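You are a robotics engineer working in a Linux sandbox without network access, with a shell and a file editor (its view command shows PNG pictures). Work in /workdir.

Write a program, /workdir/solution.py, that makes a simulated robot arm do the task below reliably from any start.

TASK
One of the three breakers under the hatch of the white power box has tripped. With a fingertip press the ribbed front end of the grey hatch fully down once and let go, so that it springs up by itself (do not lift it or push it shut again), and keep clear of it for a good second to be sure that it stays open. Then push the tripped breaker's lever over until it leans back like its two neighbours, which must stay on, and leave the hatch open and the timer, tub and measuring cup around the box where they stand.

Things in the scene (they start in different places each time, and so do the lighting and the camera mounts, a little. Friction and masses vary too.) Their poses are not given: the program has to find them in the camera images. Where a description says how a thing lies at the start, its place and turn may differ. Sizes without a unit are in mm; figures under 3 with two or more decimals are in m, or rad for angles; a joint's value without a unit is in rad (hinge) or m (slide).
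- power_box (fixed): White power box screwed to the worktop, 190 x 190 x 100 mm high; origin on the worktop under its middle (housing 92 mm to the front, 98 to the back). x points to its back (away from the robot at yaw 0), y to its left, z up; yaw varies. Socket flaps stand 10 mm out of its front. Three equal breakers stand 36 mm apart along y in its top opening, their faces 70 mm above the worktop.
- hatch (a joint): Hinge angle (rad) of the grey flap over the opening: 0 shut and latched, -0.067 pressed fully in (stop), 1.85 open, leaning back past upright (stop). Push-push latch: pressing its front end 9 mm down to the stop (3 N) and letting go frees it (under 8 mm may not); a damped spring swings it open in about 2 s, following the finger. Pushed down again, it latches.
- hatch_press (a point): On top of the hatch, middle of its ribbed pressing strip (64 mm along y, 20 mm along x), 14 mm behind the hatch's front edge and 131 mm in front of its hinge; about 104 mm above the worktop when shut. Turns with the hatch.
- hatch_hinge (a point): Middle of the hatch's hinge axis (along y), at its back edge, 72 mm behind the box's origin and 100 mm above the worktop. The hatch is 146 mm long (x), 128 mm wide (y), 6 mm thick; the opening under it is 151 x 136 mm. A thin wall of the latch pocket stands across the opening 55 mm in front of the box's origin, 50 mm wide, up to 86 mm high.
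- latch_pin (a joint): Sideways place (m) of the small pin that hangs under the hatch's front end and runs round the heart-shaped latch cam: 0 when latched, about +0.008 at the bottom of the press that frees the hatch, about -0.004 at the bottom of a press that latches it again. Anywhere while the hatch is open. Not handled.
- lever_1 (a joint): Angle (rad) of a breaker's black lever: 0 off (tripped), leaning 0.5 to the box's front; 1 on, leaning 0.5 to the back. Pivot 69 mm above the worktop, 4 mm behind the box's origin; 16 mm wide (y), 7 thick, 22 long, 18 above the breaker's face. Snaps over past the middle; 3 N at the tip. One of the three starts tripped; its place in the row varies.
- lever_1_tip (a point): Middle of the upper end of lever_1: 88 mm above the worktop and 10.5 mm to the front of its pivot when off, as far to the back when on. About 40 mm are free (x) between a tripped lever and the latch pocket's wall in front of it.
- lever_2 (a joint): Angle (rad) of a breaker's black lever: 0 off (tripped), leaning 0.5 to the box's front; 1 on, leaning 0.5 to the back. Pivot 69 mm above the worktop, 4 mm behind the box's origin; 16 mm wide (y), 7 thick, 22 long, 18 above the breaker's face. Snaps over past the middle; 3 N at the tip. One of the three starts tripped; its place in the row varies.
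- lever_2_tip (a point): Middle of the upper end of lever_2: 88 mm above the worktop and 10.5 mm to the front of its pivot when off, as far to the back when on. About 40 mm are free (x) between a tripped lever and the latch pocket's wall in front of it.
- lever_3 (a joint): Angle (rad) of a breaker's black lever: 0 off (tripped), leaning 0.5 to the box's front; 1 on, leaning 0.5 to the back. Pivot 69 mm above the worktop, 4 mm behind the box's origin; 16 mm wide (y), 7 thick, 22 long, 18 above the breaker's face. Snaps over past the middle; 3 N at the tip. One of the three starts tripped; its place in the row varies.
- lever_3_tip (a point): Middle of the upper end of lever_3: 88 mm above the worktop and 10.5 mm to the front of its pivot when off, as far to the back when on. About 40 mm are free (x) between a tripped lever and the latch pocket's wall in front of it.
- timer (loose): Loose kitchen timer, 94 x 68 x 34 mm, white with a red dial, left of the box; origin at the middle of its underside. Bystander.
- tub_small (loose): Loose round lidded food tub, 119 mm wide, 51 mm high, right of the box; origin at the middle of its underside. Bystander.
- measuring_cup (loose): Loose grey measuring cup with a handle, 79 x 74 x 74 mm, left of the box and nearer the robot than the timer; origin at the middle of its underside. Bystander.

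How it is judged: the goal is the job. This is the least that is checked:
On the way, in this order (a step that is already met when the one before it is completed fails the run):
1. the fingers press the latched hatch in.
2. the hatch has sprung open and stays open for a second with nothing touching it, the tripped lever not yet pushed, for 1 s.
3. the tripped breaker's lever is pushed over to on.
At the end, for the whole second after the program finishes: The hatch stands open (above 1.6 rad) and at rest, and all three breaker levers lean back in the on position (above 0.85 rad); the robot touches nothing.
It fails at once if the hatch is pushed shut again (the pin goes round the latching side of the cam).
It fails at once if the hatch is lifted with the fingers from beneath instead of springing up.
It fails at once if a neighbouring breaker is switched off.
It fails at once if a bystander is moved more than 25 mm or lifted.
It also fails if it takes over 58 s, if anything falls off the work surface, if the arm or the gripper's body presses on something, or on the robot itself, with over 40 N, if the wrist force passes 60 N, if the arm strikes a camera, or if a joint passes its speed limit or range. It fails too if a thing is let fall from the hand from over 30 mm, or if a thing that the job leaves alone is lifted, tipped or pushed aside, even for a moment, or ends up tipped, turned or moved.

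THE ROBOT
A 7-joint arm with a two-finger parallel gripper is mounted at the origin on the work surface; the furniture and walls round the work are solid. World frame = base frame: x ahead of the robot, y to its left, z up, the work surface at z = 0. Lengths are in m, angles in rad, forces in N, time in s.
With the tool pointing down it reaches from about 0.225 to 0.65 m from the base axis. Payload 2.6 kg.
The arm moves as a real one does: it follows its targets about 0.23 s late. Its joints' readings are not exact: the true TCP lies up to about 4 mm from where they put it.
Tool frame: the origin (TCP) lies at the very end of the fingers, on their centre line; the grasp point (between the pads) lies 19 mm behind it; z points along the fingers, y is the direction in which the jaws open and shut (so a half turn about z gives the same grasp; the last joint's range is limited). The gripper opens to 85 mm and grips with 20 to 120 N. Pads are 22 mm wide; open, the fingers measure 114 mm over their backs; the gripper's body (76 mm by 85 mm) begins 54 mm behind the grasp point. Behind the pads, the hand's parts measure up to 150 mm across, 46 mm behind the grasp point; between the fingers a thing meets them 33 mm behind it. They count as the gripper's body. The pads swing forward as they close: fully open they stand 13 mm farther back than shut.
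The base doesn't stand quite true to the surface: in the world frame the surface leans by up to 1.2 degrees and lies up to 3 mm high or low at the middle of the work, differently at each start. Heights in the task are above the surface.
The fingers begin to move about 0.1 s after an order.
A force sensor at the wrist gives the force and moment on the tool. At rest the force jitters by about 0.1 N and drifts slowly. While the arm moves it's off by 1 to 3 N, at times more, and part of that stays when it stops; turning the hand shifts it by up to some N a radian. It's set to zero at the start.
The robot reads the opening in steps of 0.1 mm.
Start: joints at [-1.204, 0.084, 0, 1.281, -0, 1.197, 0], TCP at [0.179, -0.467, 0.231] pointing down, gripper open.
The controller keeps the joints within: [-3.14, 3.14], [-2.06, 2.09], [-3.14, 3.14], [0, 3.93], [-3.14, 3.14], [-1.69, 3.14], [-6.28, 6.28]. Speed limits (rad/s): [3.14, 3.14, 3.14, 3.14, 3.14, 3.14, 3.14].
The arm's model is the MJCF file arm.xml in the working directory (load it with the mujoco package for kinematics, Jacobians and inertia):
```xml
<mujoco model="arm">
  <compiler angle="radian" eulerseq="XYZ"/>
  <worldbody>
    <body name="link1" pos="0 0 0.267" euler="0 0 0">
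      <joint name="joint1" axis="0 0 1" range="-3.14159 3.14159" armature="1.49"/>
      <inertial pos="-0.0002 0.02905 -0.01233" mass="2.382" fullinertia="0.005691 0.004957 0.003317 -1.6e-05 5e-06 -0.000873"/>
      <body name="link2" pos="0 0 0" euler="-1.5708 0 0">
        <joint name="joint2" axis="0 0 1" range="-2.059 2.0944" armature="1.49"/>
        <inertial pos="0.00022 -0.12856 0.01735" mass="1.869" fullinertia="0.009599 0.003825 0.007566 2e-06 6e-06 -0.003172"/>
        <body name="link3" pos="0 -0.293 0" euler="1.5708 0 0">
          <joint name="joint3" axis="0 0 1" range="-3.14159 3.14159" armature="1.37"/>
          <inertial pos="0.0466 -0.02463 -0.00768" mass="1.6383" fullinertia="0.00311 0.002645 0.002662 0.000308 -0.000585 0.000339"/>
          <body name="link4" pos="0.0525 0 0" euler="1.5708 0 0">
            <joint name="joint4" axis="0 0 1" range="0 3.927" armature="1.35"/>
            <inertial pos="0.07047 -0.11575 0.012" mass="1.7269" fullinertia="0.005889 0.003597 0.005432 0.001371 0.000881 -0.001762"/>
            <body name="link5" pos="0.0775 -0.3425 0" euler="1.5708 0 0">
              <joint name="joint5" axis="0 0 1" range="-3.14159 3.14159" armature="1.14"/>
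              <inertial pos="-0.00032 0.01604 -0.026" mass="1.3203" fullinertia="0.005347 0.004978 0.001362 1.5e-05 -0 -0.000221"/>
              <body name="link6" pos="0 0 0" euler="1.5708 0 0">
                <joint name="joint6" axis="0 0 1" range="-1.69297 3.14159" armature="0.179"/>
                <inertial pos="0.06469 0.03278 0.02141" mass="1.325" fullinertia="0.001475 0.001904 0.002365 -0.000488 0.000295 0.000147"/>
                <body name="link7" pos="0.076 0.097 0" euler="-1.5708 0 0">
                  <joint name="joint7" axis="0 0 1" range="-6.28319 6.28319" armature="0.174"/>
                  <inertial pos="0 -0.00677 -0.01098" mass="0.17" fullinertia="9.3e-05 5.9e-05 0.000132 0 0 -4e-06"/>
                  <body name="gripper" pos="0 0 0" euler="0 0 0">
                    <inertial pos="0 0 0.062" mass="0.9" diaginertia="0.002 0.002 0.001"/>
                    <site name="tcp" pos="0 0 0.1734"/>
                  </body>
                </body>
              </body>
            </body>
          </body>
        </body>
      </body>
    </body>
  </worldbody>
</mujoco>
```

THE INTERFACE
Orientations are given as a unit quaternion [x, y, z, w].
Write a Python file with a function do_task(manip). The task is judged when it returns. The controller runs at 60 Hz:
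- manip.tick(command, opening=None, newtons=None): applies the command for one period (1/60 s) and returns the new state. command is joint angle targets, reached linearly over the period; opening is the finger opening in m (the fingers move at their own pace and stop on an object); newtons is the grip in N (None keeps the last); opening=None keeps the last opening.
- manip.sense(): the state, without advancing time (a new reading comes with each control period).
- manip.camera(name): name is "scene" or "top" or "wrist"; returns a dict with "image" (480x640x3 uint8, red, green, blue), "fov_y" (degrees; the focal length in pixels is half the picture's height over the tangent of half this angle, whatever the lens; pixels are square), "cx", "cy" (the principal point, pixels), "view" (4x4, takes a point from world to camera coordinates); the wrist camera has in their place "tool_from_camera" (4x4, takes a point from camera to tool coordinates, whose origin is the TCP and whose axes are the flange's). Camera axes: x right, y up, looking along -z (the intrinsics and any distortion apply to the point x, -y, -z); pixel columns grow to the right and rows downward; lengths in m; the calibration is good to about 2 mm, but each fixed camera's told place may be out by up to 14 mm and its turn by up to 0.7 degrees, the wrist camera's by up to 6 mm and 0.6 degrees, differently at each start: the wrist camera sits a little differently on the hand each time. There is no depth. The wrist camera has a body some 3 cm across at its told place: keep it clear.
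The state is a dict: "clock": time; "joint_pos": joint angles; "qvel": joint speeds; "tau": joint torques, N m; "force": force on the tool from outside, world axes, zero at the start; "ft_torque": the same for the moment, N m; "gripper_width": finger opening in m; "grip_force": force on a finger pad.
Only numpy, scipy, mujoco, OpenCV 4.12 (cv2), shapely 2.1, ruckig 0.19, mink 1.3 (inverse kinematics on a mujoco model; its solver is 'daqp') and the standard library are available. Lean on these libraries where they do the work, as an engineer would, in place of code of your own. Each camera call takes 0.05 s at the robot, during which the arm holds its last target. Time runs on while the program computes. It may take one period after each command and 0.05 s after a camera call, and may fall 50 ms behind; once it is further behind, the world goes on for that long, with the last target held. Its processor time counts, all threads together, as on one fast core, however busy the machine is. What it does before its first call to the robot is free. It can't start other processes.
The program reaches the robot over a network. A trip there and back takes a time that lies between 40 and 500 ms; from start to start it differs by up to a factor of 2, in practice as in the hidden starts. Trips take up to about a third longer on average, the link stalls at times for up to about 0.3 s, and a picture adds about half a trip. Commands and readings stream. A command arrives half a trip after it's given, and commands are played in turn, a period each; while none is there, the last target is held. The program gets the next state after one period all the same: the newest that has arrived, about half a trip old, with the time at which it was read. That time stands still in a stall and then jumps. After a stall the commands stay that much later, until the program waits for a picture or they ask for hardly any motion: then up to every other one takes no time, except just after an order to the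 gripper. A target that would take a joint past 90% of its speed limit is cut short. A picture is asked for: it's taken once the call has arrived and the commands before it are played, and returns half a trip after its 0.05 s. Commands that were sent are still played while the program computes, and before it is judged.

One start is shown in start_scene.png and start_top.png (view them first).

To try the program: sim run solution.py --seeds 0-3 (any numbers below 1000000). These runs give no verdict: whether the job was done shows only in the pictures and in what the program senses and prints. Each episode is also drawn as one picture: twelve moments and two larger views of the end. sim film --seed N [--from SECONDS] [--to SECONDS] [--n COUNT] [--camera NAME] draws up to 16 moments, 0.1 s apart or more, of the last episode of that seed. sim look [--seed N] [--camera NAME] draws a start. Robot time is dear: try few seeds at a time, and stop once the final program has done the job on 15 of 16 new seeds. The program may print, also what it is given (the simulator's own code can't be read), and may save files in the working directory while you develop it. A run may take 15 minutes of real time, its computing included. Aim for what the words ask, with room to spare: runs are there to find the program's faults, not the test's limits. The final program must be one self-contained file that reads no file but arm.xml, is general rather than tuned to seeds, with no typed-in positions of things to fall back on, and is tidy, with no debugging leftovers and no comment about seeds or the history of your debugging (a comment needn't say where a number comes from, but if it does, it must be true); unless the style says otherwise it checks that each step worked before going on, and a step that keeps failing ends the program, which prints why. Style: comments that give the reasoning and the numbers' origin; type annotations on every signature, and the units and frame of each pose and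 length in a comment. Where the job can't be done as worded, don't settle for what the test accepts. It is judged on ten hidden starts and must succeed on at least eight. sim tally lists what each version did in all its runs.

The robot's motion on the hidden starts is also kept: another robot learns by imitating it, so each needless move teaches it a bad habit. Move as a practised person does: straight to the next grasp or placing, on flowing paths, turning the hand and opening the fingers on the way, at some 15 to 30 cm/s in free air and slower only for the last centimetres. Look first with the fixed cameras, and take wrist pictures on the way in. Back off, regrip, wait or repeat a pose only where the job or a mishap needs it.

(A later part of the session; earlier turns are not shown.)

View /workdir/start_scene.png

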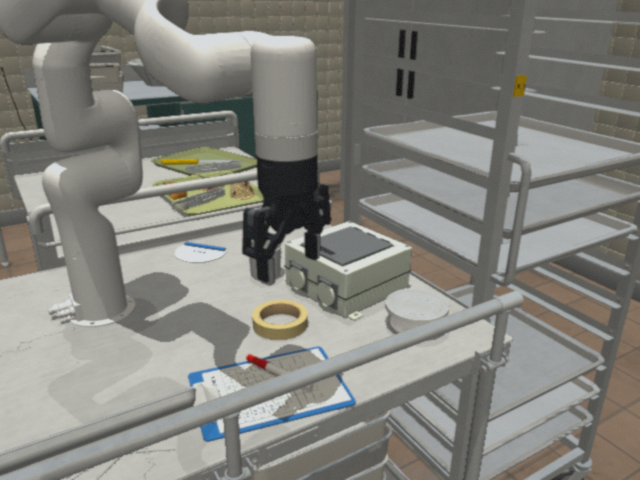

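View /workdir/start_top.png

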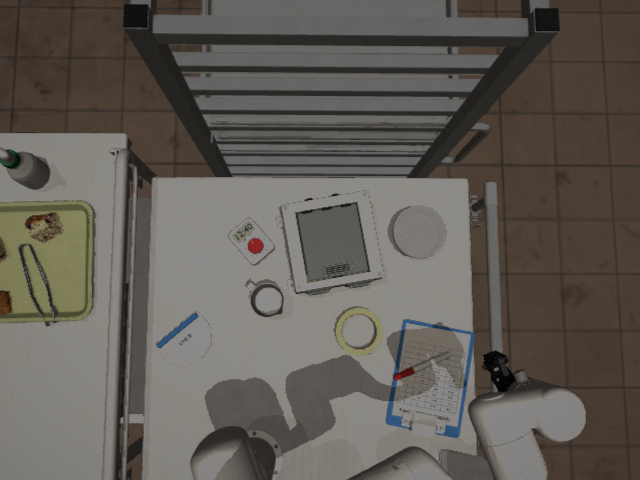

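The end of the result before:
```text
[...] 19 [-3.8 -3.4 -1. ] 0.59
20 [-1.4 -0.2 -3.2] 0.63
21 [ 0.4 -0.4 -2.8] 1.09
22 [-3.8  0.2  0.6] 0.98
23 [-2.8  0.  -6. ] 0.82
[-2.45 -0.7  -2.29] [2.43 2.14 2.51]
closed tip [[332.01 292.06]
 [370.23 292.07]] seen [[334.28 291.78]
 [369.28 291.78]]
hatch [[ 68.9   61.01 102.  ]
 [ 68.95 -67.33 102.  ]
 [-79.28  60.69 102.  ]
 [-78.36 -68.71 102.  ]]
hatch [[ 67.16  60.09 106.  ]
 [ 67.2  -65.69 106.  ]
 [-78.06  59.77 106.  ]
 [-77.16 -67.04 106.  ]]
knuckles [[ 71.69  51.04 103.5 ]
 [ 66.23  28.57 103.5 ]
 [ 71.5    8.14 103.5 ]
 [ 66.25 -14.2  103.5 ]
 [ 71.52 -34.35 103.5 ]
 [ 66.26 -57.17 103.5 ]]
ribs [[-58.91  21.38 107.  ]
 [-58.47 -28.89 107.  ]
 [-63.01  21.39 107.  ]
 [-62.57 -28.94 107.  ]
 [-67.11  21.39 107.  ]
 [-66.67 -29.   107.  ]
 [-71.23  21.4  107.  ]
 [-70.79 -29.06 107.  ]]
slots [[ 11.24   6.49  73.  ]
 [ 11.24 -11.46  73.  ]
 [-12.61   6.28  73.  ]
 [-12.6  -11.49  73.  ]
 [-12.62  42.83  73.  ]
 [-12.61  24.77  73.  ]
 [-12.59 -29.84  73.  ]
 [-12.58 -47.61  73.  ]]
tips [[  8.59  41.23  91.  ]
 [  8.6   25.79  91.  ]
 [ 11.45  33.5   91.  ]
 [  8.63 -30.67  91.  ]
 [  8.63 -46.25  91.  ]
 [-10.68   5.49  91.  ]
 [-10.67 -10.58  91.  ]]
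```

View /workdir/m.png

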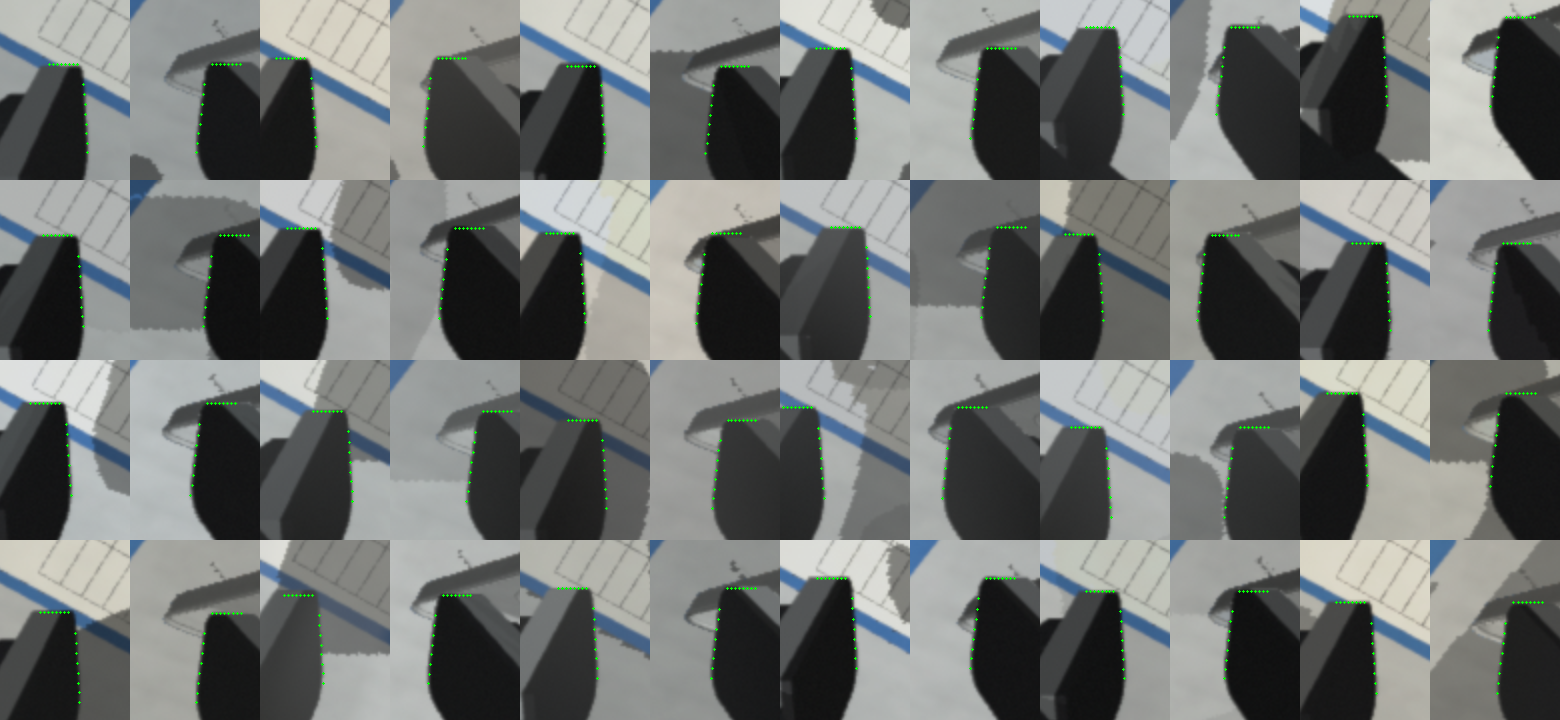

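```bash
cd /workdir; cat > solution.py <<'E'
"""Open the power box's push-push hatch and switch the tripped breaker back on.

The shut fingers serve as one fingertip. The top camera finds the box, a wrist
picture on the way in refines that, and the press ends on the force of the hatch's
stop, which also gives the box's height. While the hand keeps clear of the hatch,
the wrist camera picks out the tripped lever; one stroke pushes it over.

Lengths are in m, angles in rad, forces in N, times in s. Poses are 4x4. Frames:
  world  the robot's base, as the joint readings (or the top camera) put it;
  box    on the worktop under the box: x to its back, y to its left, z up;
  tool   at the TCP: z along the fingers, y along the jaws, x to the camera's side.
"""
from __future__ import annotations

from itertools import product
from typing import Any, Sequence

import cv2
import mink
import mujoco
import numpy as np
import ruckig
from numpy.typing import ArrayLike
from scipy.interpolate import BPoly
from scipy.ndimage import map_coordinates
from scipy.optimize import least_squares
from scipy.spatial.transform import Rotation, Slerp

DT = 1 / 60  # s, the control period
TRIES = 3    # of a step, before the program gives up

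# The box as the task describes it (m and rad, box frame).
BOX_TOP = 0.100
OPENING = np.array([0.151, 0.136])
HINGE = np.array([0.072, 0.0, 0.100])
STRIP = np.array([-0.059, 0.0, 0.104])
HATCH_TRAVEL = 0.009
PIVOT = np.array([0.004, 0.0, 0.069])  # of the middle lever
LEVER_YS = (-0.036, 0.0, 0.036)
LEVER_LENGTH = 0.022
LEVER_LEAN = 0.5
BREAKER_FACE = 0.070

# Black marks on it, measured in wrist pictures (m, box frame; sizes along x and y).
KNUCKLE_YS, KNUCKLE_SIZE = (-0.0425, 0.0, 0.0425), (0.0055, 0.022)
RIB_XS, RIB_SIZE = (-0.006, -0.002, 0.002, 0.006), (0.0014, 0.050)  # x from STRIP
SLOT_SIZE = (0.024, 0.018)

# The hand keeps one attitude (tool axes in the box frame): fingers down, leaning 18
# degrees to the box's front. The wrist camera then looks nearly straight down, and
# in the push it stays over the levers, well short of the open hatch.
HAND = Rotation.from_euler("y", -18, degrees=True).as_matrix() @ np.diag([1, -1, -1])
PAD_HALF_WIDTH = 0.011  # m, along tool x
PAD_SETBACK = 0.013     # m, along tool z, from the ends of the open pads to the TCP
# From the TCP to the fingertip's leading edge, which pushes the lever (m, box axes).
# The opposite edge, at -TOE, is the lowest and presses the hatch.
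TOE = HAND @ [PAD_HALF_WIDTH, 0.0, 0.0]

FREE_SPEED = 0.28  # m/s, across the worktop
NEAR_SPEED = 0.18  # m/s, over the box
PUSH_SPEED = 0.03  # m/s, on the lever
FORCE_GUARD = 25.0  # N: far over the 3 N the job takes, far under the wrist's 60 N


class StepFailed(Exception):
    """A step did not work, and going on would be pointless or unsafe."""


def pose(rotation: np.ndarray, position: ArrayLike) -> np.ndarray:
    """The pose with this 3x3 rotation and this position (m), both in one frame."""
    result = np.eye(4)
    result[:3, :3], result[:3, 3] = rotation, position
    return result


def upright(position: ArrayLike, yaw: float) -> np.ndarray:
    """The pose at this position (m), turned by yaw (rad) about its frame's z."""
    return pose(Rotation.from_euler("z", yaw).as_matrix(), position)


def apply(frame: np.ndarray, points: ArrayLike) -> np.ndarray:
    """Take points (m) from a frame to the one in which its pose is given."""
    return np.asarray(points) @ frame[:3, :3].T + frame[:3, 3]


# ---------------------------------------------------------------------- vision

class View:
    """A picture and its camera's pose (m), in the frame of the points to project."""

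    def __init__(self, shot: dict[str, Any], camera: np.ndarray) -> None:
        grey = cv2.cvtColor(shot["image"], cv2.COLOR_RGB2GRAY).astype(np.float32)
        # In log brightness a contrast is the same in light and in shade; the offset
        # keeps the noise in black parts small.
        self.tone = np.log(grey + 10)
        self.focal = grey.shape[0] / 2 / np.tan(np.radians(shot["fov_y"]) / 2)
        self.centre = np.array([shot["cx"], shot["cy"]])
        self.camera = camera

    def project(self, points: np.ndarray) -> np.ndarray:
        """The pixels (column, row) of points (m)."""
        local = (points - self.camera[:3, 3]) @ self.camera[:3, :3]
        return self.centre + self.focal * local[..., :2] * [1, -1] / -local[..., 2:]

    def sample(self, points: np.ndarray) -> np.ndarray:
        """The log brightness seen at points (m)."""
        pixels = self.project(points)
        return map_coordinates(self.tone, [pixels[..., 1], pixels[..., 0]],
                               order=1, mode="nearest")


def top_view(manip: Any) -> View:
    """A picture from the top camera, in the world frame."""
    shot = manip.camera("top")
    return View(shot, np.linalg.inv(shot["view"]))


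def calibrate_wrist(manip: Any) -> np.ndarray:
    """The wrist camera's pose (m, tool frame), shifted to fit the open pads' ends.

    Its told place may be 6 mm out, about as much as the lever's whole travel past
    its middle. After this fit, what it sees is placed relative to the fingers.
    """
    half_gap = manip.sense()["gripper_width"] / 2
    shot = manip.camera("wrist")
    view = View(shot, np.array(shot["tool_from_camera"]))
    view.tone = cv2.GaussianBlur(view.tone, (0, 0), 0.8)
    # Points on the dark pads' outline, each with a step out of it (m, tool frame).
    outline, outward = [], []
    for side, share in product((-1, 1), np.linspace(-1, 1, 8)):
        outline += [(0.007 * share, side * half_gap, -PAD_SETBACK),
                    (PAD_HALF_WIDTH, side * (half_gap + 0.0035 + 0.0025 * share), -PAD_SETBACK)]
        outward += [(0, -side * 0.0005, 0), (0.0005, 0, 0)]
    shift = np.zeros(3)  # m, tool frame
    for step, n in ((0.001, 10), (0.0002, 5)):  # a coarse grid, then a fine one
        shifts = shift + step * np.mgrid[-n:n + 1, -n:n + 1, -n:n + 1].reshape(3, -1).T
        points = shifts[:, None] + outline
        contrast = (view.sample(points + outward) - view.sample(points - outward)).mean(1)
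        shift = shifts[contrast.argmax()]
    if contrast.max() < 0.15:
        raise StepFailed("the wrist camera does not show the fingertips")
    return pose(view.camera[:3, :3], view.camera[:3, 3] - shift)


def find_box(view: View) -> np.ndarray:
    """The box's pose (m, world) in a top picture: a grey rectangle in a white rim."""
    cell, half = 0.003, 38  # m per cell of the plan view; cells in half a template
    xs, ys = np.arange(0.15, 0.80, cell), np.arange(-0.45, 0.45, cell)  # m, within reach
    plan = view.sample(np.stack(np.broadcast_arrays(xs[:, None], ys, BOX_TOP), axis=-1))
    offsets = cell * np.moveaxis(np.mgrid[-half:half + 1, -half:half + 1], 0, -1)
    best, box = 0.0, np.eye(4)
    for yaw in np.radians(np.arange(-44, 45, 2)):  # the box's front faces the robot
        local = offsets @ upright((0, 0, 0), yaw)[:2, :2]
        outside = (np.abs(local) - OPENING / 2).max(-1)  # m beyond the opening's edge
        template = np.clip(outside / cell + 0.5, 0, 1).astype(np.float32)
        on_box = (outside < 0.014).astype(np.float32)  # the front rim is 16 mm wide
        scores = cv2.matchTemplate(plan, template, cv2.TM_CCOEFF_NORMED, mask=on_box)
        _, score, _, (j, i) = cv2.minMaxLoc(np.nan_to_num(scores, posinf=0, neginf=0))
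        if score > best:
            best, box = score, upright((xs[i + half], ys[j + half], 0), yaw)
    if best < 0.45:
        raise StepFailed("the top camera does not show the power box")
    return box


def find_marks(view: View, box: np.ndarray, centres: np.ndarray,
               size: Sequence[float], reach: int) -> np.ndarray:
    """How far (pixels) a group of level black rectangles is from where it should be.

    box is a pose (m, world); centres and size are in m, box frame; reach is the
    largest shift tried, in pixels.
    """
    corners = np.array([(-1, -1, 0), (-1, 1, 0), (1, 1, 0), (1, -1, 0)]) * [*size, 0] / 2
    outlines = view.project(apply(box, centres[:, None] + corners))
    low = np.floor(outlines.min((0, 1))).astype(int) - 4
    width, height = np.ceil(outlines.max((0, 1))).astype(int) + 5 - low
    fine = 8  # the template is drawn enlarged, to place its edges within a pixel
    template = np.ones((height * fine, width * fine), np.float32)
    for outline in outlines:
        cv2.fillConvexPoly(template, ((outline - low + 0.5) * fine).astype(np.int32), 0)
    template = cv2.resize(template, (width, height), interpolation=cv2.INTER_AREA)

    # Only what is darker than its close surroundings counts: broad shadows drop out.
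    span = int(np.ptp(outlines[0], axis=0).min()) // 2 * 2 + 13
    marks = -cv2.morphologyEx(view.tone, cv2.MORPH_BLACKHAT, np.ones((span, span), np.uint8))
    window = cv2.getRectSubPix(marks, (width + 2 * reach, height + 2 * reach),
                               (low[0] + (width - 1) / 2, low[1] + (height - 1) / 2))
    scores = cv2.matchTemplate(window, template, cv2.TM_CCOEFF_NORMED)
    _, score, _, (j, i) = cv2.minMaxLoc(scores)
    if score < 0.35 or not (0 < i < 2 * reach and 0 < j < 2 * reach):
        raise StepFailed("the wrist camera does not show the box's black marks")
    # A parabola through the peak and its neighbours gives the fraction of a pixel.
    before, after = scores[[i, i - 1], [j - 1, j]], scores[[i, i + 1], [j + 1, j]]
    return np.array([j, i]) - reach + (after - before) / (4 * score - 2 * (before + after))


def fit_box(view: View, box: np.ndarray, points: ArrayLike, shifts: ArrayLike) -> np.ndarray:
    """The box's pose (m, world) that moves points (m, box frame) by shifts (pixels).

    One point gives x and y; two give the height and the yaw as well.
    """
    seen = view.project(apply(box, points)) + shifts

    def moved(change: np.ndarray) -> np.ndarray:
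        x, y, z, yaw = np.pad(change, (0, 4 - len(change)))
        return box @ upright((x, y, z), yaw)

    def error(change: np.ndarray) -> np.ndarray:
        return (view.project(apply(moved(change), points)) - seen).ravel()

    return moved(least_squares(error, np.zeros(seen.size), method="lm").x)


def locate_hatch(view: View, box: np.ndarray) -> np.ndarray:
    """Refine the box's pose (m, world) from the shut hatch's hinge knuckles and ribs."""
    knuckles = HINGE + np.outer(KNUCKLE_YS, (0, 1, 0))
    ribs = STRIP + np.outer(RIB_XS, (1, 0, 0))
    # The top camera may be 30 mm out, some 45 pixels here: the bold knuckles first.
    box = fit_box(view, box, [HINGE], [find_marks(view, box, knuckles, KNUCKLE_SIZE, 55)])
    for _ in range(2):  # the second round has templates of the right size and turn
        box = fit_box(view, box, [HINGE, STRIP],
                      [find_marks(view, box, knuckles, KNUCKLE_SIZE, 8),
                       find_marks(view, box, ribs, RIB_SIZE, 20)])
    return box


def locate_levers(view: View, box: np.ndarray) -> tuple[np.ndarray, list[float]]:
    """The box's pose (m, world) refined at the levers' slots, and the y (m, box
    frame) of each lever that is off."""
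    row = np.outer(LEVER_YS, (0, 1, 0))
    middle = np.array([PIVOT[0], 0.0, BREAKER_FACE])
    box = fit_box(view, box, [middle], [find_marks(view, box, middle + row, SLOT_SIZE, 14)])

    def tones(point: np.ndarray) -> np.ndarray:
        """For each breaker, the tone on a line across this point (m, box frame)."""
        across = np.outer(np.linspace(-0.004, 0.004, 9), (0, 1, 0))
        return np.median(view.sample(apply(box, point + row[:, None] + across)), axis=1)

    # Seen from the front, the tip of a lever that is on hides the white face behind
    # its slot. Each breaker has its own black and white, as one may lie in shade.
    tip = tones(PIVOT + LEVER_LENGTH * np.array([np.sin(LEVER_LEAN), 0, np.cos(LEVER_LEAN)]))
    black, white = tones(middle), tones(middle - (0.018, 0.002, 0))
    whiteness = (tip - black) / (white - black)
    return box, [y for y, share in zip(LEVER_YS, whiteness) if share > 0.45]


def behind_hinge(view: View, box: np.ndarray) -> np.ndarray:
    """Tones of a top picture behind the hinge, where the open hatch comes to stand.

    box is a pose (m, world). Rows lie 3 mm apart; the first four are on the white rim.
    """
    xs, ys = HINGE[0] + np.arange(0.011, 0.090, 0.003), np.linspace(-0.045, 0.045, 31)  # m, box
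    return view.sample(apply(box, np.stack(np.broadcast_arrays(xs[:, None], ys, BOX_TOP), -1)))


def hatch_is_up(now: np.ndarray, shut: np.ndarray) -> bool:
    """Whether the grey hatch hides the white rim, given behind_hinge now and when shut."""
    return bool(np.median(shut[:4] - now[:4]) > 0.25)


# ---------------------------------------------------------------------- motion

class Arm:
    """Streams TCP poses (m, world) to the robot, with the fingers shut."""

    def __init__(self, manip: Any) -> None:
        model = mujoco.MjModel.from_xml_path("arm.xml")
        self.commanded, self.scratch = mink.Configuration(model), mink.Configuration(model)
        self.reach = mink.FrameTask("tcp", "site", position_cost=1.0, orientation_cost=0.3)
        # The spare seventh freedom keeps the elbow upright: joint 3 near zero.
        self.elbow = mink.PostureTask(model, cost=[0, 0, 3e-3, 0, 0, 0, 0])
        self.elbow.set_target(np.zeros(7))
        self.manip = manip
        self.commanded.update(np.array(manip.sense()["joint_pos"]))
        self.target = self.tcp()  # the last pose commanded (m, world)
        self.speed = 0.0          # m/s, at which the last move ended

    def tcp(self) -> np.ndarray:
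        """The TCP's pose (m, world) by the newest joint readings."""
        self.scratch.update(np.array(self.manip.sense()["joint_pos"]))
        return self.scratch.get_transform_frame_to_world("tcp", "site").as_matrix()

    def force(self) -> np.ndarray:
        """The force on the tool (N, world axes)."""
        return np.array(self.manip.sense()["force"])

    def clock(self) -> float:
        """The time (s) of the newest reading."""
        return self.manip.sense()["clock"]

    def step(self, target: np.ndarray) -> None:
        """Command this TCP pose (m, world) for one period."""
        self.reach.set_target(mink.SE3.from_matrix(target))
        for _ in range(2):
            rates = mink.solve_ik(self.commanded, [self.reach, self.elbow], DT, "daqp", damping=1e-6)
            self.commanded.integrate_inplace(rates, DT)
        self.manip.tick(self.commanded.q, opening=0.0, newtons=40.0)
        self.target = target

    def wait(self, seconds: float) -> None:
        """Hold the target."""
        for _ in range(round(seconds / DT)):
            self.step(self.target)

    def arrive(self, within: float) -> None:
        """Give the lagging arm up to 0.7 s to come within this distance (m) of its target."""
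        for _ in range(round(0.7 / DT)):
            if np.linalg.norm((self.tcp() - self.target)[:3, 3]) < within:
                return
            self.step(self.target)

    def move(self, box: np.ndarray, points: ArrayLike, speed: float,
             end_speed: float = 0.0, guard: float = FORCE_GUARD) -> bool:
        """Follow a Bezier curve from the last target, turning the hand to HAND.

        points are its further control points (m, in the frame of the world pose box);
        speeds are in m/s. Stops and returns False if the force passes guard (N).
        """
        curve = BPoly(np.vstack([self.target[:3, 3], apply(box, points)])[:, None], [0, 1])
        knots = np.linspace(0, 1, 200)
        arc = np.r_[0, np.linalg.norm(np.diff(curve(knots), axis=0), axis=1).cumsum()]  # m
        turn = Slerp([0, arc[-1]], Rotation.from_matrix([self.target[:3, :3], box[:3, :3] @ HAND]))
        wish, timing = ruckig.InputParameter(1), ruckig.Trajectory(1)
        wish.current_position, wish.current_velocity = [0.0], [self.speed]
        wish.target_position, wish.target_velocity = [arc[-1]], [end_speed]
        wish.max_velocity, wish.max_acceleration, wish.max_jerk = [speed], [0.7], [6.0]
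        ruckig.Ruckig(1).calculate(wish, timing)
        for t in np.linspace(0, timing.duration, int(np.ceil(timing.duration / DT)) + 1)[1:]:
            along = np.clip(timing.at_time(t)[0][0], 0, arc[-1])
            self.step(pose(turn(along).as_matrix(), curve(np.interp(along, arc, knots))))
            if np.linalg.norm(self.force()) > guard:
                self.speed = 0.0
                return False
        self.speed = end_speed
        return True

    def feel_down(self, lowest: float, newtons: float) -> bool:
        """Sink until the upward force passes newtons; False if it has not by the
        height lowest (m, world).

        The arm yields about 1 mm per 10 N (measured on the hatch's stop), so a target
        never more than 2 mm below the readings bounds the force, even if the link stalls.
        """
        speed, self.speed = self.speed, 0.0
        for _ in range(round(4.0 / DT)):
            if self.force()[2] > newtons:
                return True
            target = self.target.copy()
            floor = max(self.tcp()[2, 3] - 0.002, lowest)
            target[2, 3] -= np.clip(target[2, 3] - floor, 0, speed * DT)
            self.step(target)
        return False


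# --------------------------------------------------------------------- the job

class Job:
    """The steps of the task, and what has been learnt about the box so far."""

    def __init__(self, manip: Any) -> None:
        self.manip = manip
        self.arm = Arm(manip)
        top = top_view(manip)
        # Two poses of the box (m, world): top_box carries the top camera's errors and
        # so suits its pictures; box is refined by the wrist camera and by touch.
        self.top_box = find_box(top)
        self.box = self.top_box.copy()
        self.shut = behind_hinge(top, self.top_box)
        self.mount = calibrate_wrist(manip)

    def wrist_view(self) -> View:
        """A picture from the wrist camera, in the world frame."""
        # The readings are a little newer than the picture, so the arm must be slow.
        self.arm.arrive(0.004)
        shot = self.manip.camera("wrist")
        return View(shot, self.arm.tcp() @ self.mount)

    def approach(self) -> None:
        """Head for the hatch, shutting the fingers, and look at it on the way."""
        # TCP (m, box frame), short of the strip on the side the hand comes from. Here
        # the hinge is in the picture and the fingers do not hide the ribs.
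        start = apply(np.linalg.inv(self.box), self.arm.target[:3, 3])
        look = np.array([-0.090, 0.060 * np.sign(start[1]), 0.205])
        if not self.arm.move(self.box, [(start + look) / 2 + (0, 0, 0.03), look], FREE_SPEED):
            raise StepFailed("the hand met something on its way to the box")
        self.box = locate_hatch(self.wrist_view(), self.box)

    def press_hatch(self) -> None:
        """Press the strip down to its stop, then let go and get out of the hatch's way."""
        stop = STRIP + TOE - (0, 0, HATCH_TRAVEL)  # TCP at the stop (m, box frame)
        stop_height = apply(self.box, stop)[2]     # m, world
        unloaded = self.arm.force()[2]
        # The camera's height is good to a few mm, so the last 5 mm go by feel. The
        # spring takes 3 N; twice that can only be the stop.
        down = [stop + (0, 0, 0.070), stop + (0, 0, 0.050), stop + (0, 0, 0.005)]
        pressed = (self.arm.move(self.box, down, NEAR_SPEED, end_speed=0.01)
                   and self.arm.feel_down(stop_height - 0.008, unloaded + 6.0))
        if pressed:
            self.box[2, 3] += self.arm.tcp()[2, 3] - stop_height
        # Up first, so as not to drag on the hatch, then to the front until the fingers
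        # are 20 mm outside the 146 mm circle that its edge sweeps (m, box frame).
        self.arm.move(self.box, [stop + (0, 0, 0.035), (-0.100, 0, 0.145)], NEAR_SPEED, guard=np.inf)
        if not pressed:
            raise StepFailed("the hatch's stop was not felt where the camera put it")

    def watch_hatch(self) -> bool:
        """Wait until the hatch has stood open and still for a good second; False if it does not."""
        began = still_since = self.arm.clock()
        still = self.shut
        while self.arm.clock() - began < 6.0:  # it takes about 2 s to swing open
            now = behind_hinge(top_view(self.manip), self.top_box)
            if np.abs(now - still).mean(1).max() > 0.12 or not hatch_is_up(now, self.shut):
                still, still_since = now, self.arm.clock()
            elif self.arm.clock() - still_since > 1.0:
                return True
            self.arm.wait(0.1)
        return False

    def open_hatch(self) -> None:
        """Press once; again only if the hatch has stayed latched."""
        for _ in range(TRIES):
            self.press_hatch()
            if self.watch_hatch():
                return
            # Another press would push a half-open hatch shut: the ribs must not have moved.
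            try:
                find_marks(self.wrist_view(), self.box, STRIP + np.outer(RIB_XS, (1, 0, 0)), RIB_SIZE, 8)
            except StepFailed:
                raise StepFailed("the hatch is unlatched but does not stand open") from None
        raise StepFailed("the hatch stays latched")

    def push_lever(self, y: float, extra: float) -> None:
        """Dip in before the lever at y, push it over and rise (m, box frame).

        extra (m) lengthens the stroke.
        """
        # The toe runs 83 mm high: under the lever's tip, with the finger's lowest edge
        # 6 mm over the breaker. It comes down 8 mm before the lever, clear of the latch
        # pocket's wall. The lever snaps over as the toe passes x = 0.5 mm and would meet
        # its stop at 7.6 mm, so the stroke ends between the two.
        entry = np.array([-0.018, y, 0.083]) - TOE
        over = np.array([0.0055 + extra, y, 0.083]) - TOE
        dip = [entry + (-0.006, 0, 0.060), entry + (-0.006, 0, 0.020), entry + (-0.004, 0, 0), entry]
        if (self.arm.move(self.box, dip, NEAR_SPEED, end_speed=PUSH_SPEED)
                and self.arm.move(self.box, [over], PUSH_SPEED)):
            self.arm.arrive(0.001)
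        # Out of the box, to where the wrist camera sees the levers from the front.
        self.arm.move(self.box, [entry + (0.005, 0, 0.030), (-0.050, y, 0.135)], NEAR_SPEED, guard=np.inf)

    def reset_breaker(self) -> None:
        """Push the tripped lever over, and see that all three are on."""
        self.box, off = locate_levers(self.wrist_view(), self.box)
        if len(off) != 1:
            raise StepFailed(f"{len(off)} levers look tripped instead of one")
        for attempt in range(TRIES):
            self.push_lever(off[0], extra=0.002 * attempt)
            self.box, off = locate_levers(self.wrist_view(), self.box)
            if not off:
                return
        raise StepFailed("the lever does not stay on")

    def check_hatch(self) -> None:
        """See that the hatch has been left open."""
        if not hatch_is_up(behind_hinge(top_view(self.manip), self.top_box), self.shut):
            raise StepFailed("the hatch no longer stands open")


def do_task(manip: Any) -> None:
    """Do the job, or print why it was given up."""
    cv2.setNumThreads(1)  # the processor time of all threads counts
    try:
        job = Job(manip)
        job.approach()
        job.open_hatch()
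        job.reset_breaker()
        job.check_hatch()
    except StepFailed as reason:
        print(f"Stopped: {reason}.")
    else:
        print("Done: the hatch stands open and all three breakers are on.")
E
cat > tail.py <<'E'

import pickle,time
_do=do_task
class W:
    def __init__(s,m): s.m=m;s.L=[];s.S=[]
    def sense(s): return s.m.sense()
    def tick(s,q,**k):
        r=s.m.tick(q,**k);s.L.append(np.r_[r['clock'],q,r['joint_pos'],r['force']]);return r
    def camera(s,n):
        c=s.m.camera(n);s.S.append((n,c,s.m.sense()));return c
def do_task(manip):
    w=W(manip);E=[];old={}
    def wrap(n):
        f=old[n]=getattr(Job,n)
        def g(s,*a,**k):
            t=s.arm.clock();b=s.box.copy();r=f(s,*a,**k);E.append((n,t,s.arm.clock(),b,s.box.copy(),s.mount,a));return r
        setattr(Job,n,g)
    for n in('approach','press_hatch','watch_hatch','push_lever','check_hatch'):wrap(n)
    try:_do(w)
    finally:
        for n in old:setattr(Job,n,old[n])
        f=f'd/r{int(time.time()*1000)%10**9}.pkl';print(f);pickle.dump((np.array(w.L),w.S,E),open(f,'wb'))
E
cat > an.py <<'E'
import sys,re,pickle,numpy as np,cv2,mujoco
src=open('solution.py').read().replace("    return box, [y for","    print('   white',whiteness,'contrast',white-black)\n    return box, [y for").replace("    if score < 0.35","    SC.append(round(score,2))\n    if score < 0.35")
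SC=[];exec(src)
np.set_printoptions(precision=2,suppress=True,linewidth=170)
m=mujoco.MjModel.from_xml_path('arm.xml');d=mujoco.MjData(m)
def fk(q): d.qpos[:]=q;mujoco.mj_kinematics(m,d);return pose(d.site_xmat[0].reshape(3,3),d.site_xpos[0])
txt=open(sys.argv[1]).read();V=len(sys.argv)>2;rows=[]
for seed,f in re.findall(r'seed (\d+): .*?(d/r\d+\.pkl)',txt,re.S):
    L,S,E=pickle.load(open(f,'rb'));e={x[0]:x for x in E};print('seed',seed,[(x[0][:5],round(x[2],1)) for x in E]);SC.clear()
    P=np.array([fk(l[8:15])[:3,3] for l in L]);C=np.array([fk(l[1:8])[:3,3] for l in L]);Wr=[s for s in S if s[0]=='wrist'];T=[s for s in S if s[0]=='top']
    im=[s[1]['image'] for s in (Wr+Wr[-1:]*3)[1:3]]+[Wr[-1][1]['image'],T[-1][1]['image'][110:320,170:450]]
    rows.append(np.hstack([cv2.resize(i[...,::-1],(440,330)) for i in im]))
    try:
        a=e['approach'];M=a[5];wv=lambda s:View(s[1],fk(s[2]['joint_pos'])@M)
        locate_hatch(wv(Wr[1]),a[3])
        p=e['press_hatch'];k=(L[:,0]>p[1])&(L[:,0]<p[2])
        print('   top err',(a[4]-a[3])[:3,3]*1e3,'touch dz %.2f'%((p[4]-p[3])[2,3]*1e3),'press peak %.1f'%np.linalg.norm(L[k,15:],axis=1).max())
        H=[behind_hinge(View(s[1],np.linalg.inv(s[1]['view'])),a[3]) for s in T]
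        print('   up',np.array([np.median(H[0][:4]-h[:4]) for h in H[1:]]),'\n   mv',np.array([np.abs(h-g).mean(1).max() for h,g in zip(H,H[1:])]))
        locate_levers(wv(Wr[2]),p[4]);u=e['push_lever'];b2,_=locate_levers(wv(Wr[-1]),u[3])
        B=u[3];k=(L[:,0]>u[1])&(L[:,0]<u[2]);toe=(apply(np.linalg.inv(B),P[k])+TOE)*1e3;F=(L[k,15:]-L[k,15:][:5].mean(0))@B[:3,:3]
        i=np.argmax((F[:,0]<-2)&(toe[:,0]>-15))
        print('   slot shift',(np.linalg.inv(p[4])@B)[:2,3]*1e3,(np.linalg.inv(B)@b2)[:2,3]*1e3,'contact',toe[i],'end %.1f'%toe[:,0].max(),'F end',F[toe[:,0].argmax()],'peak %.1f'%np.linalg.norm(F,axis=1).max(),'before %.1f'%np.linalg.norm(F[:max(i-4,1)],axis=1).max())
        if V:
            print(np.c_[L[k,0],toe,F][::3]);k=(L[:,0]>a[2]-1)&(L[:,0]<p[2]);Bi=np.linalg.inv(p[4]);print(np.c_[L[k,0],(apply(Bi,C[k])-TOE)*1e3,(apply(Bi,P[k])-TOE)*1e3,L[k,15:]][::5]);V=False
    except Exception as x: print('   !!',repr(x))
    print('   scores',SC)
for j in range(0,len(rows),6):cv2.imwrite(f'a{j//6}.png',np.vstack(rows[j:j+6]))
E
cat solution.py tail.py > dbg.py; sim run dbg.py --seeds 1-3 | tee o1.txt; python an.py o1.txt v
```

View /workdir/a0.png

```text
seed 1: ran (14.64 s, 0.42 s of it while the program computed)
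  peaks (forces smoothed over 0.04 s; joint_speed as a share of its limit): {'wrist_N': 15.84, 'joint_speed': 0.22}
  printed:
    Done: the hatch stands open and all three breakers are on.
    d/r214946650.pkl
seed 2: ran (22.01 s, 0.41 s of it while the program computed)
  peaks (forces smoothed over 0.04 s; joint_speed as a share of its limit): {'wrist_N': 53.01, 'joint_speed': 0.21}
  printed:
    Stopped: the lever does not stay on.
    d/r214954924.pkl
seed 3: ran (10.1 s, 0.41 s of it while the program computed)
  peaks (forces smoothed over 0.04 s; joint_speed as a share of its limit): {'wrist_N': 2.4, 'joint_speed': 0.19}
  printed:
    Stopped: the hatch's stop was not felt where the camera put it.
    d/r214938692.pkl
seed 1 drawn, picture: /workdir/pics/film_6_1.png
seed 2 drawn, picture: /workdir/pics/film_6_2.png
seed 3 drawn, picture: /workdir/pics/film_6_3.png
3 run
seed 1 [('appro', 3.3), ('press', 7.3), ('watch', 9.7), ('push_', 12.8), ('check', 13.3)]
   top err [ 12.06 -15.21   3.71] touch dz -2.78 press peak 16.9
   up [ 0.   -0.   -0.    0.    1.41  1.19  1.19  1.19  1.19  1.19  1.19] 
   mv [0.01 0.01 0.01 0.01 1.48 0.93 0.04 0.03 0.04 0.03 0.04]
   white [ 0.98 -0.06 -0.05] contrast [1.02 0.94 1.02]
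   white [-0.02  0.   -0.  ] contrast [0.99 1.09 1.35]
   slot shift [-0.19 -0.38] [-1.1   0.03] contact [ -9.3  -35.93  83.15] end 5.3 F end [ 0.01  0.   -0.15] peak 4.2 before 1.7
[[  9.88 -89.35   0.38 148.4    0.03   0.01   0.04]
 [  9.93 -89.35   0.38 148.4    0.25   0.18   0.02]
 [  9.98 -89.35   0.38 148.4    0.07   0.19   0.05]
 [ 10.03 -89.35   0.38 148.4    0.03   0.05  -0.01]
 [ 10.08 -89.31   0.36 148.39   0.15  -0.04   0.15]
 [ 10.14 -89.06   0.23 148.35  -0.05  -0.22   0.19]
 [ 10.19 -88.39  -0.15 148.26  -0.11   0.65   0.32]
 [ 10.24 -86.99  -0.92 148.15  -0.49   0.23   0.42]
 [ 10.29 -84.65  -2.21 147.91   0.22  -0.46   0.13]
 [ 10.33 -81.88  -3.73 147.57  -0.23  -0.28  -0.25]
 [ 10.39 -76.76  -6.54 146.72  -0.46   0.19  -0.03]
 [ 10.44 -71.4   -9.47 145.5   -0.66   0.12   1.24]
 [ 10.47 -67.49 -11.62 144.36   0.21  -0.37  -0.14]
 [ 10.53 -60.27 -15.58 141.59  -0.42  -0.4   -0.5 ]
 [ 10.58 -53.98 -19.02 138.3    0.31   0.63  -0.08]
 [ 10.64 -46.89 -22.88 133.32  -0.09  -0.72  -0.41]
 [ 10.69 -41.3  -25.87 128.03  -0.42  -0.97   0.17]
 [ 10.73 -37.12 -28.02 122.99  -0.47  -0.15  -0.38]
 [ 10.79 -32.22 -30.49 115.31  -0.14   1.2   -0.22]
 [ 10.83 -29.43 -31.84 109.74  -0.76   1.53   0.02]
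 [ 10.88 -26.8  -33.04 103.46  -0.38  -0.19  -0.85]
 [ 10.93 -24.75 -33.88  97.96   0.18   0.24   0.14]
 [ 10.99 -22.81 -34.55  92.8    0.03  -0.53  -0.32]
 [ 11.04 -21.32 -34.93  89.54  -0.95  -0.26  -0.05]
 [ 11.07 -20.34 -35.14  87.93  -0.86   0.29   0.24]
 [ 11.12 -18.84 -35.38  86.18  -0.13   0.19  -0.72]
 [ 11.19 -16.81 -35.61  84.75  -0.48   0.4    0.14]
 [ 11.23 -15.54 -35.72  84.2   -0.39   0.23  -0.07]
 [ 11.29 -13.76 -35.82  83.71  -0.19   0.16  -0.18]
 [ 11.33 -12.5  -35.88  83.49  -0.19   0.77  -0.14]
 [ 11.38 -11.24 -35.92  83.34   0.28   0.24   0.07]
 [ 11.44  -9.3  -35.93  83.15  -3.76  -0.41   0.53]
 [ 11.49  -8.15 -35.95  82.83  -3.36  -0.11   0.33]
 [ 11.53  -7.07 -35.99  82.67  -3.39  -0.47   0.6 ]
 [ 11.58  -5.65 -36.03  82.59  -3.29   0.21   0.6 ]
 [ 11.63  -4.19 -36.06  82.56  -3.99   0.1    0.91]
 [ 11.68  -2.67 -36.1   82.59  -3.59  -0.33   0.74]
 [ 11.74  -0.79 -36.14  82.74  -1.82  -0.22   1.12]
 [ 11.79   0.83 -36.16  82.9   -0.77   0.2    0.38]
 [ 11.84   2.25 -36.14  83.05  -0.46  -0.34   0.49]
 [ 11.89   3.32 -36.08  83.11  -0.03   0.31   0.13]
 [ 11.94   4.04 -36.03  83.07  -0.06  -0.2   -0.12]
 [ 11.98   4.46 -36.    83.05   0.03  -0.39  -0.34]
 [ 12.03   4.81 -35.99  83.02   0.14  -0.23  -0.13]
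 [ 12.07   5.02 -36.    83.02  -0.12   0.02  -0.42]
 [ 12.13   5.2  -35.99  83.    -0.33  -0.04  -0.29]
 [ 12.19   5.3  -35.99  83.    -0.23   0.08  -0.11]
 [ 12.23   5.3  -35.99  83.05  -0.27   0.12  -0.24]
 [ 12.29   5.06 -35.99  83.36   0.05  -0.02  -0.08]
 [ 12.33   4.63 -35.93  83.96   0.21  -0.5   -0.46]
 [ 12.38   3.61 -35.83  85.28   0.18  -0.11  -0.98]
 [ 12.43   2.08 -35.78  87.55  -0.08  -0.47  -0.27]
 [ 12.49  -0.47 -35.75  91.34  -0.48   0.32   0.06]
 [ 12.53  -2.89 -35.73  94.82  -0.26  -0.06  -0.06]
 [ 12.58  -6.4  -35.76  99.77   0.66   0.63  -0.6 ]
 [ 12.64 -11.21 -35.83 106.3    0.13   0.07   0.21]
 [ 12.69 -15.69 -35.94 112.16  -0.73   0.33   0.75]
 [ 12.74 -20.22 -36.05 117.83  -1.27  -0.63   1.09]]
[[   2.3  -166.    -97.76  213.8  -227.89 -163.52  224.17    1.71    1.08    0.53]
 [   2.38 -149.99  -81.44  210.42 -211.73 -147.08  221.87    0.56    1.08    0.96]
 [   2.48 -135.5   -66.66  207.1  -193.97 -129.03  219.      0.25    0.41   -0.39]
 [   2.55 -124.18  -55.12  204.34 -179.48 -114.27  216.41    0.01    1.24   -0.85]
 [   2.64 -116.2   -46.98  202.31 -162.13  -96.49  212.96    1.15    1.18    0.91]
 [   2.72 -111.55  -42.24  201.09 -148.97  -82.78  210.13    0.72   -0.36    0.9 ]
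 [   2.8  -110.03  -40.69  200.69 -136.28  -69.37  207.26    0.03    0.66    1.62]
 [   2.88 -109.94  -40.6   200.66 -127.17  -59.46  204.96    0.12    2.11   -0.26]
 [   2.96 -109.94  -40.6   200.66 -119.8   -51.3   203.04   -0.92    0.76    0.16]
 [   3.06 -109.94  -40.6   200.66 -114.55  -45.43  201.66    0.13    0.54   -0.31]
 [   3.13 -109.94  -40.6   200.66 -112.46  -43.14  201.16   -0.3     0.98    0.56]
 [   3.38 -109.56  -40.29  200.41 -110.28  -40.9   200.71   -0.17    0.85    0.09]
 [   3.46 -106.93  -38.2   198.69 -110.1   -40.74  200.68   -0.07    0.58    0.39]
 [   3.53 -101.1   -33.55  194.72 -109.88  -40.59  200.6    -0.46    0.81    0.18]
 [   3.62  -92.42  -26.64  188.31 -108.87  -39.91  200.02    0.14    0.51   -0.22]
 [   3.71  -82.88  -19.03  180.14 -105.74  -37.68  198.18   -0.15    0.47   -0.  ]
 [   3.78  -74.05  -11.99  170.61 -101.15  -34.27  195.12    0.27    1.08    0.63]
 [   3.88  -66.73   -6.16  159.2   -93.42  -28.38  189.28   -0.51    0.96   -0.54]
 [   3.95  -61.91   -2.32  145.82  -86.2   -22.75  182.91   -1.26    0.31   -1.79]
 [   4.03  -59.7    -0.56  131.36  -78.52  -16.55  174.63   -0.      1.89   -0.27]
 [   4.12  -59.09   -0.07  118.02  -71.63  -11.1   164.99    0.83    0.64    1.17]
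 [   4.19  -59.     -0.    108.74  -66.69   -7.09  154.63   -0.25    0.43    0.27]
 [   4.28  -59.     -0.    104.15  -62.58   -3.61  140.64    0.54    1.28   -0.22]
 [   4.37  -59.      0.    102.78  -60.67   -1.68  128.19    1.04    0.45    1.57]
 [   4.46  -59.     -0.    102.78  -59.85   -0.53  117.08    0.05    0.81    0.01]
 [   4.53  -59.     -0.    102.78  -59.62   -0.1   110.87    0.47    0.98   -0.09]
 [   4.62  -59.      0.    102.78  -59.4     0.06  106.54    0.68    0.6     0.11]
 [   4.7   -59.     -0.    102.78  -59.31    0.09  104.69    0.14    0.38   -0.26]
 [   4.79  -59.      0.    102.02  -59.13    0.05  103.71   -1.37    0.9     2.23]
 [   4.87  -59.      0.    101.41  -59.02    0.01  103.38   -0.85    0.85    2.18]
 [   4.96  -59.      0.    101.08  -58.92   -0.02  102.99   -1.5     0.59    2.2 ]
 [   5.04  -59.      0.    100.65  -58.9    -0.02  102.5    -1.39    0.89    2.41]
 [   5.12  -59.      0.    100.12  -58.9    -0.02  102.07   -1.13    0.83    2.37]
 [   5.21  -59.     -0.     99.71  -58.9    -0.03  101.57   -1.14    0.9     2.36]
 [   5.29  -59.      0.     99.18  -58.9    -0.02  101.09   -1.51    0.85    2.24]
 [   5.38  -59.      0.     98.72  -58.9    -0.02  100.63   -1.37    0.81    1.88]
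 [   5.46  -59.     -0.     98.36  -58.91   -0.02  100.17   -1.29    0.78    2.2 ]
 [   5.54  -59.     -0.     97.82  -58.9    -0.02   99.73   -1.11    0.96    2.69]
 [   5.62  -59.     -0.     97.37  -58.91   -0.02   99.28   -1.66    0.96    2.42]
 [   5.7   -59.     -0.     96.97  -58.91   -0.02   98.88   -1.62    0.78    2.23]
 [   5.79  -59.     -0.     96.51  -58.9    -0.02   98.38   -1.62    0.73    2.22]
 [   5.87  -59.     -0.     96.07  -58.9    -0.02   97.98   -1.26    0.83    2.44]
 [   5.96  -59.     -0.     95.62  -58.9    -0.02   97.49   -1.71    0.87    2.26]
 [   6.04  -59.     -0.     95.22  -58.89   -0.02   97.04   -1.49    0.65    2.45]
 [   6.12  -59.     -0.     94.73  -58.89   -0.01   96.64   -1.49    1.06    2.31]
 [   6.2   -59.     -0.     94.29  -58.88   -0.02   96.21   -1.67    1.16    2.44]
 [   6.28  -59.     -0.     93.89  -58.87   -0.01   95.8    -1.63    0.96    2.53]
 [   6.37  -59.     -0.     93.4   -58.86   -0.01   95.31   -1.76    0.85    1.98]
 [   6.44  -59.     -0.     93.03  -58.79   -0.03   95.03   -3.76    1.1     5.57]
 [   6.53  -59.      0.     93.32  -58.71   -0.06   94.87   -6.89    1.04    9.29]
 [   6.62  -59.1     0.     96.21  -58.65   -0.09   94.75   -9.38    0.98   12.45]
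 [   6.71  -60.17    0.    103.59  -58.64   -0.1    94.78   -9.37    0.92   12.15]
 [   6.79  -64.62    0.    114.69  -58.83   -0.08   95.24   -1.18    0.92    1.51]
 [   6.88  -74.07    0.    125.61  -59.13   -0.03   97.57    1.6     1.      1.12]
 [   6.96  -86.39    0.    133.47  -60.55    0.08  103.1     0.08    1.68    1.03]
 [   7.03  -98.21    0.    138.24  -63.99    0.14  110.3     1.      1.03    0.24]
 [   7.11 -106.28    0.    140.6   -69.91    0.05  118.34    0.55    2.44    1.3 ]
 [   7.2  -109.92    0.    141.48  -79.87   -0.16  127.34   -0.56    1.25    0.51]]
   scores [0.86, 0.87, 0.8, 0.95, 0.96, 0.86, 0.85]
seed 2 [('appro', 2.9), ('press', 7.4), ('watch', 10.1), ('push_', 13.1), ('push_', 16.6), ('push_', 20.3)]
   top err [-9.42 -6.27  4.53] touch dz -4.99 press peak 16.1
   up [-0.03 -0.03 -0.03 -0.03  0.68  1.31  1.17  1.16  1.16  1.16  1.16  1.16] 
   mv [0.04 0.01 0.01 0.01 1.08 1.29 0.79 0.03 0.03 0.03 0.03 0.04]
   white [-0.02  0.99 -0.29] contrast [1.57 1.77 1.37]
   white [1.   0.99 0.98] contrast [1.89 1.88 1.91]
   slot shift [2.46 0.03] [-0.66  0.03] contact [  4.81 -35.99  82.74] end 5.8 F end [-41.77   4.23  32.24] peak 53.2 before 1.9
   scores [0.96, 0.96, 0.89, 0.93, 0.97, 0.88, 0.85]
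seed 3 [('appro', 2.8)]
   !! KeyError('press_hatch')
   scores [0.93, 0.93, 0.85, 0.92, 0.85]
```

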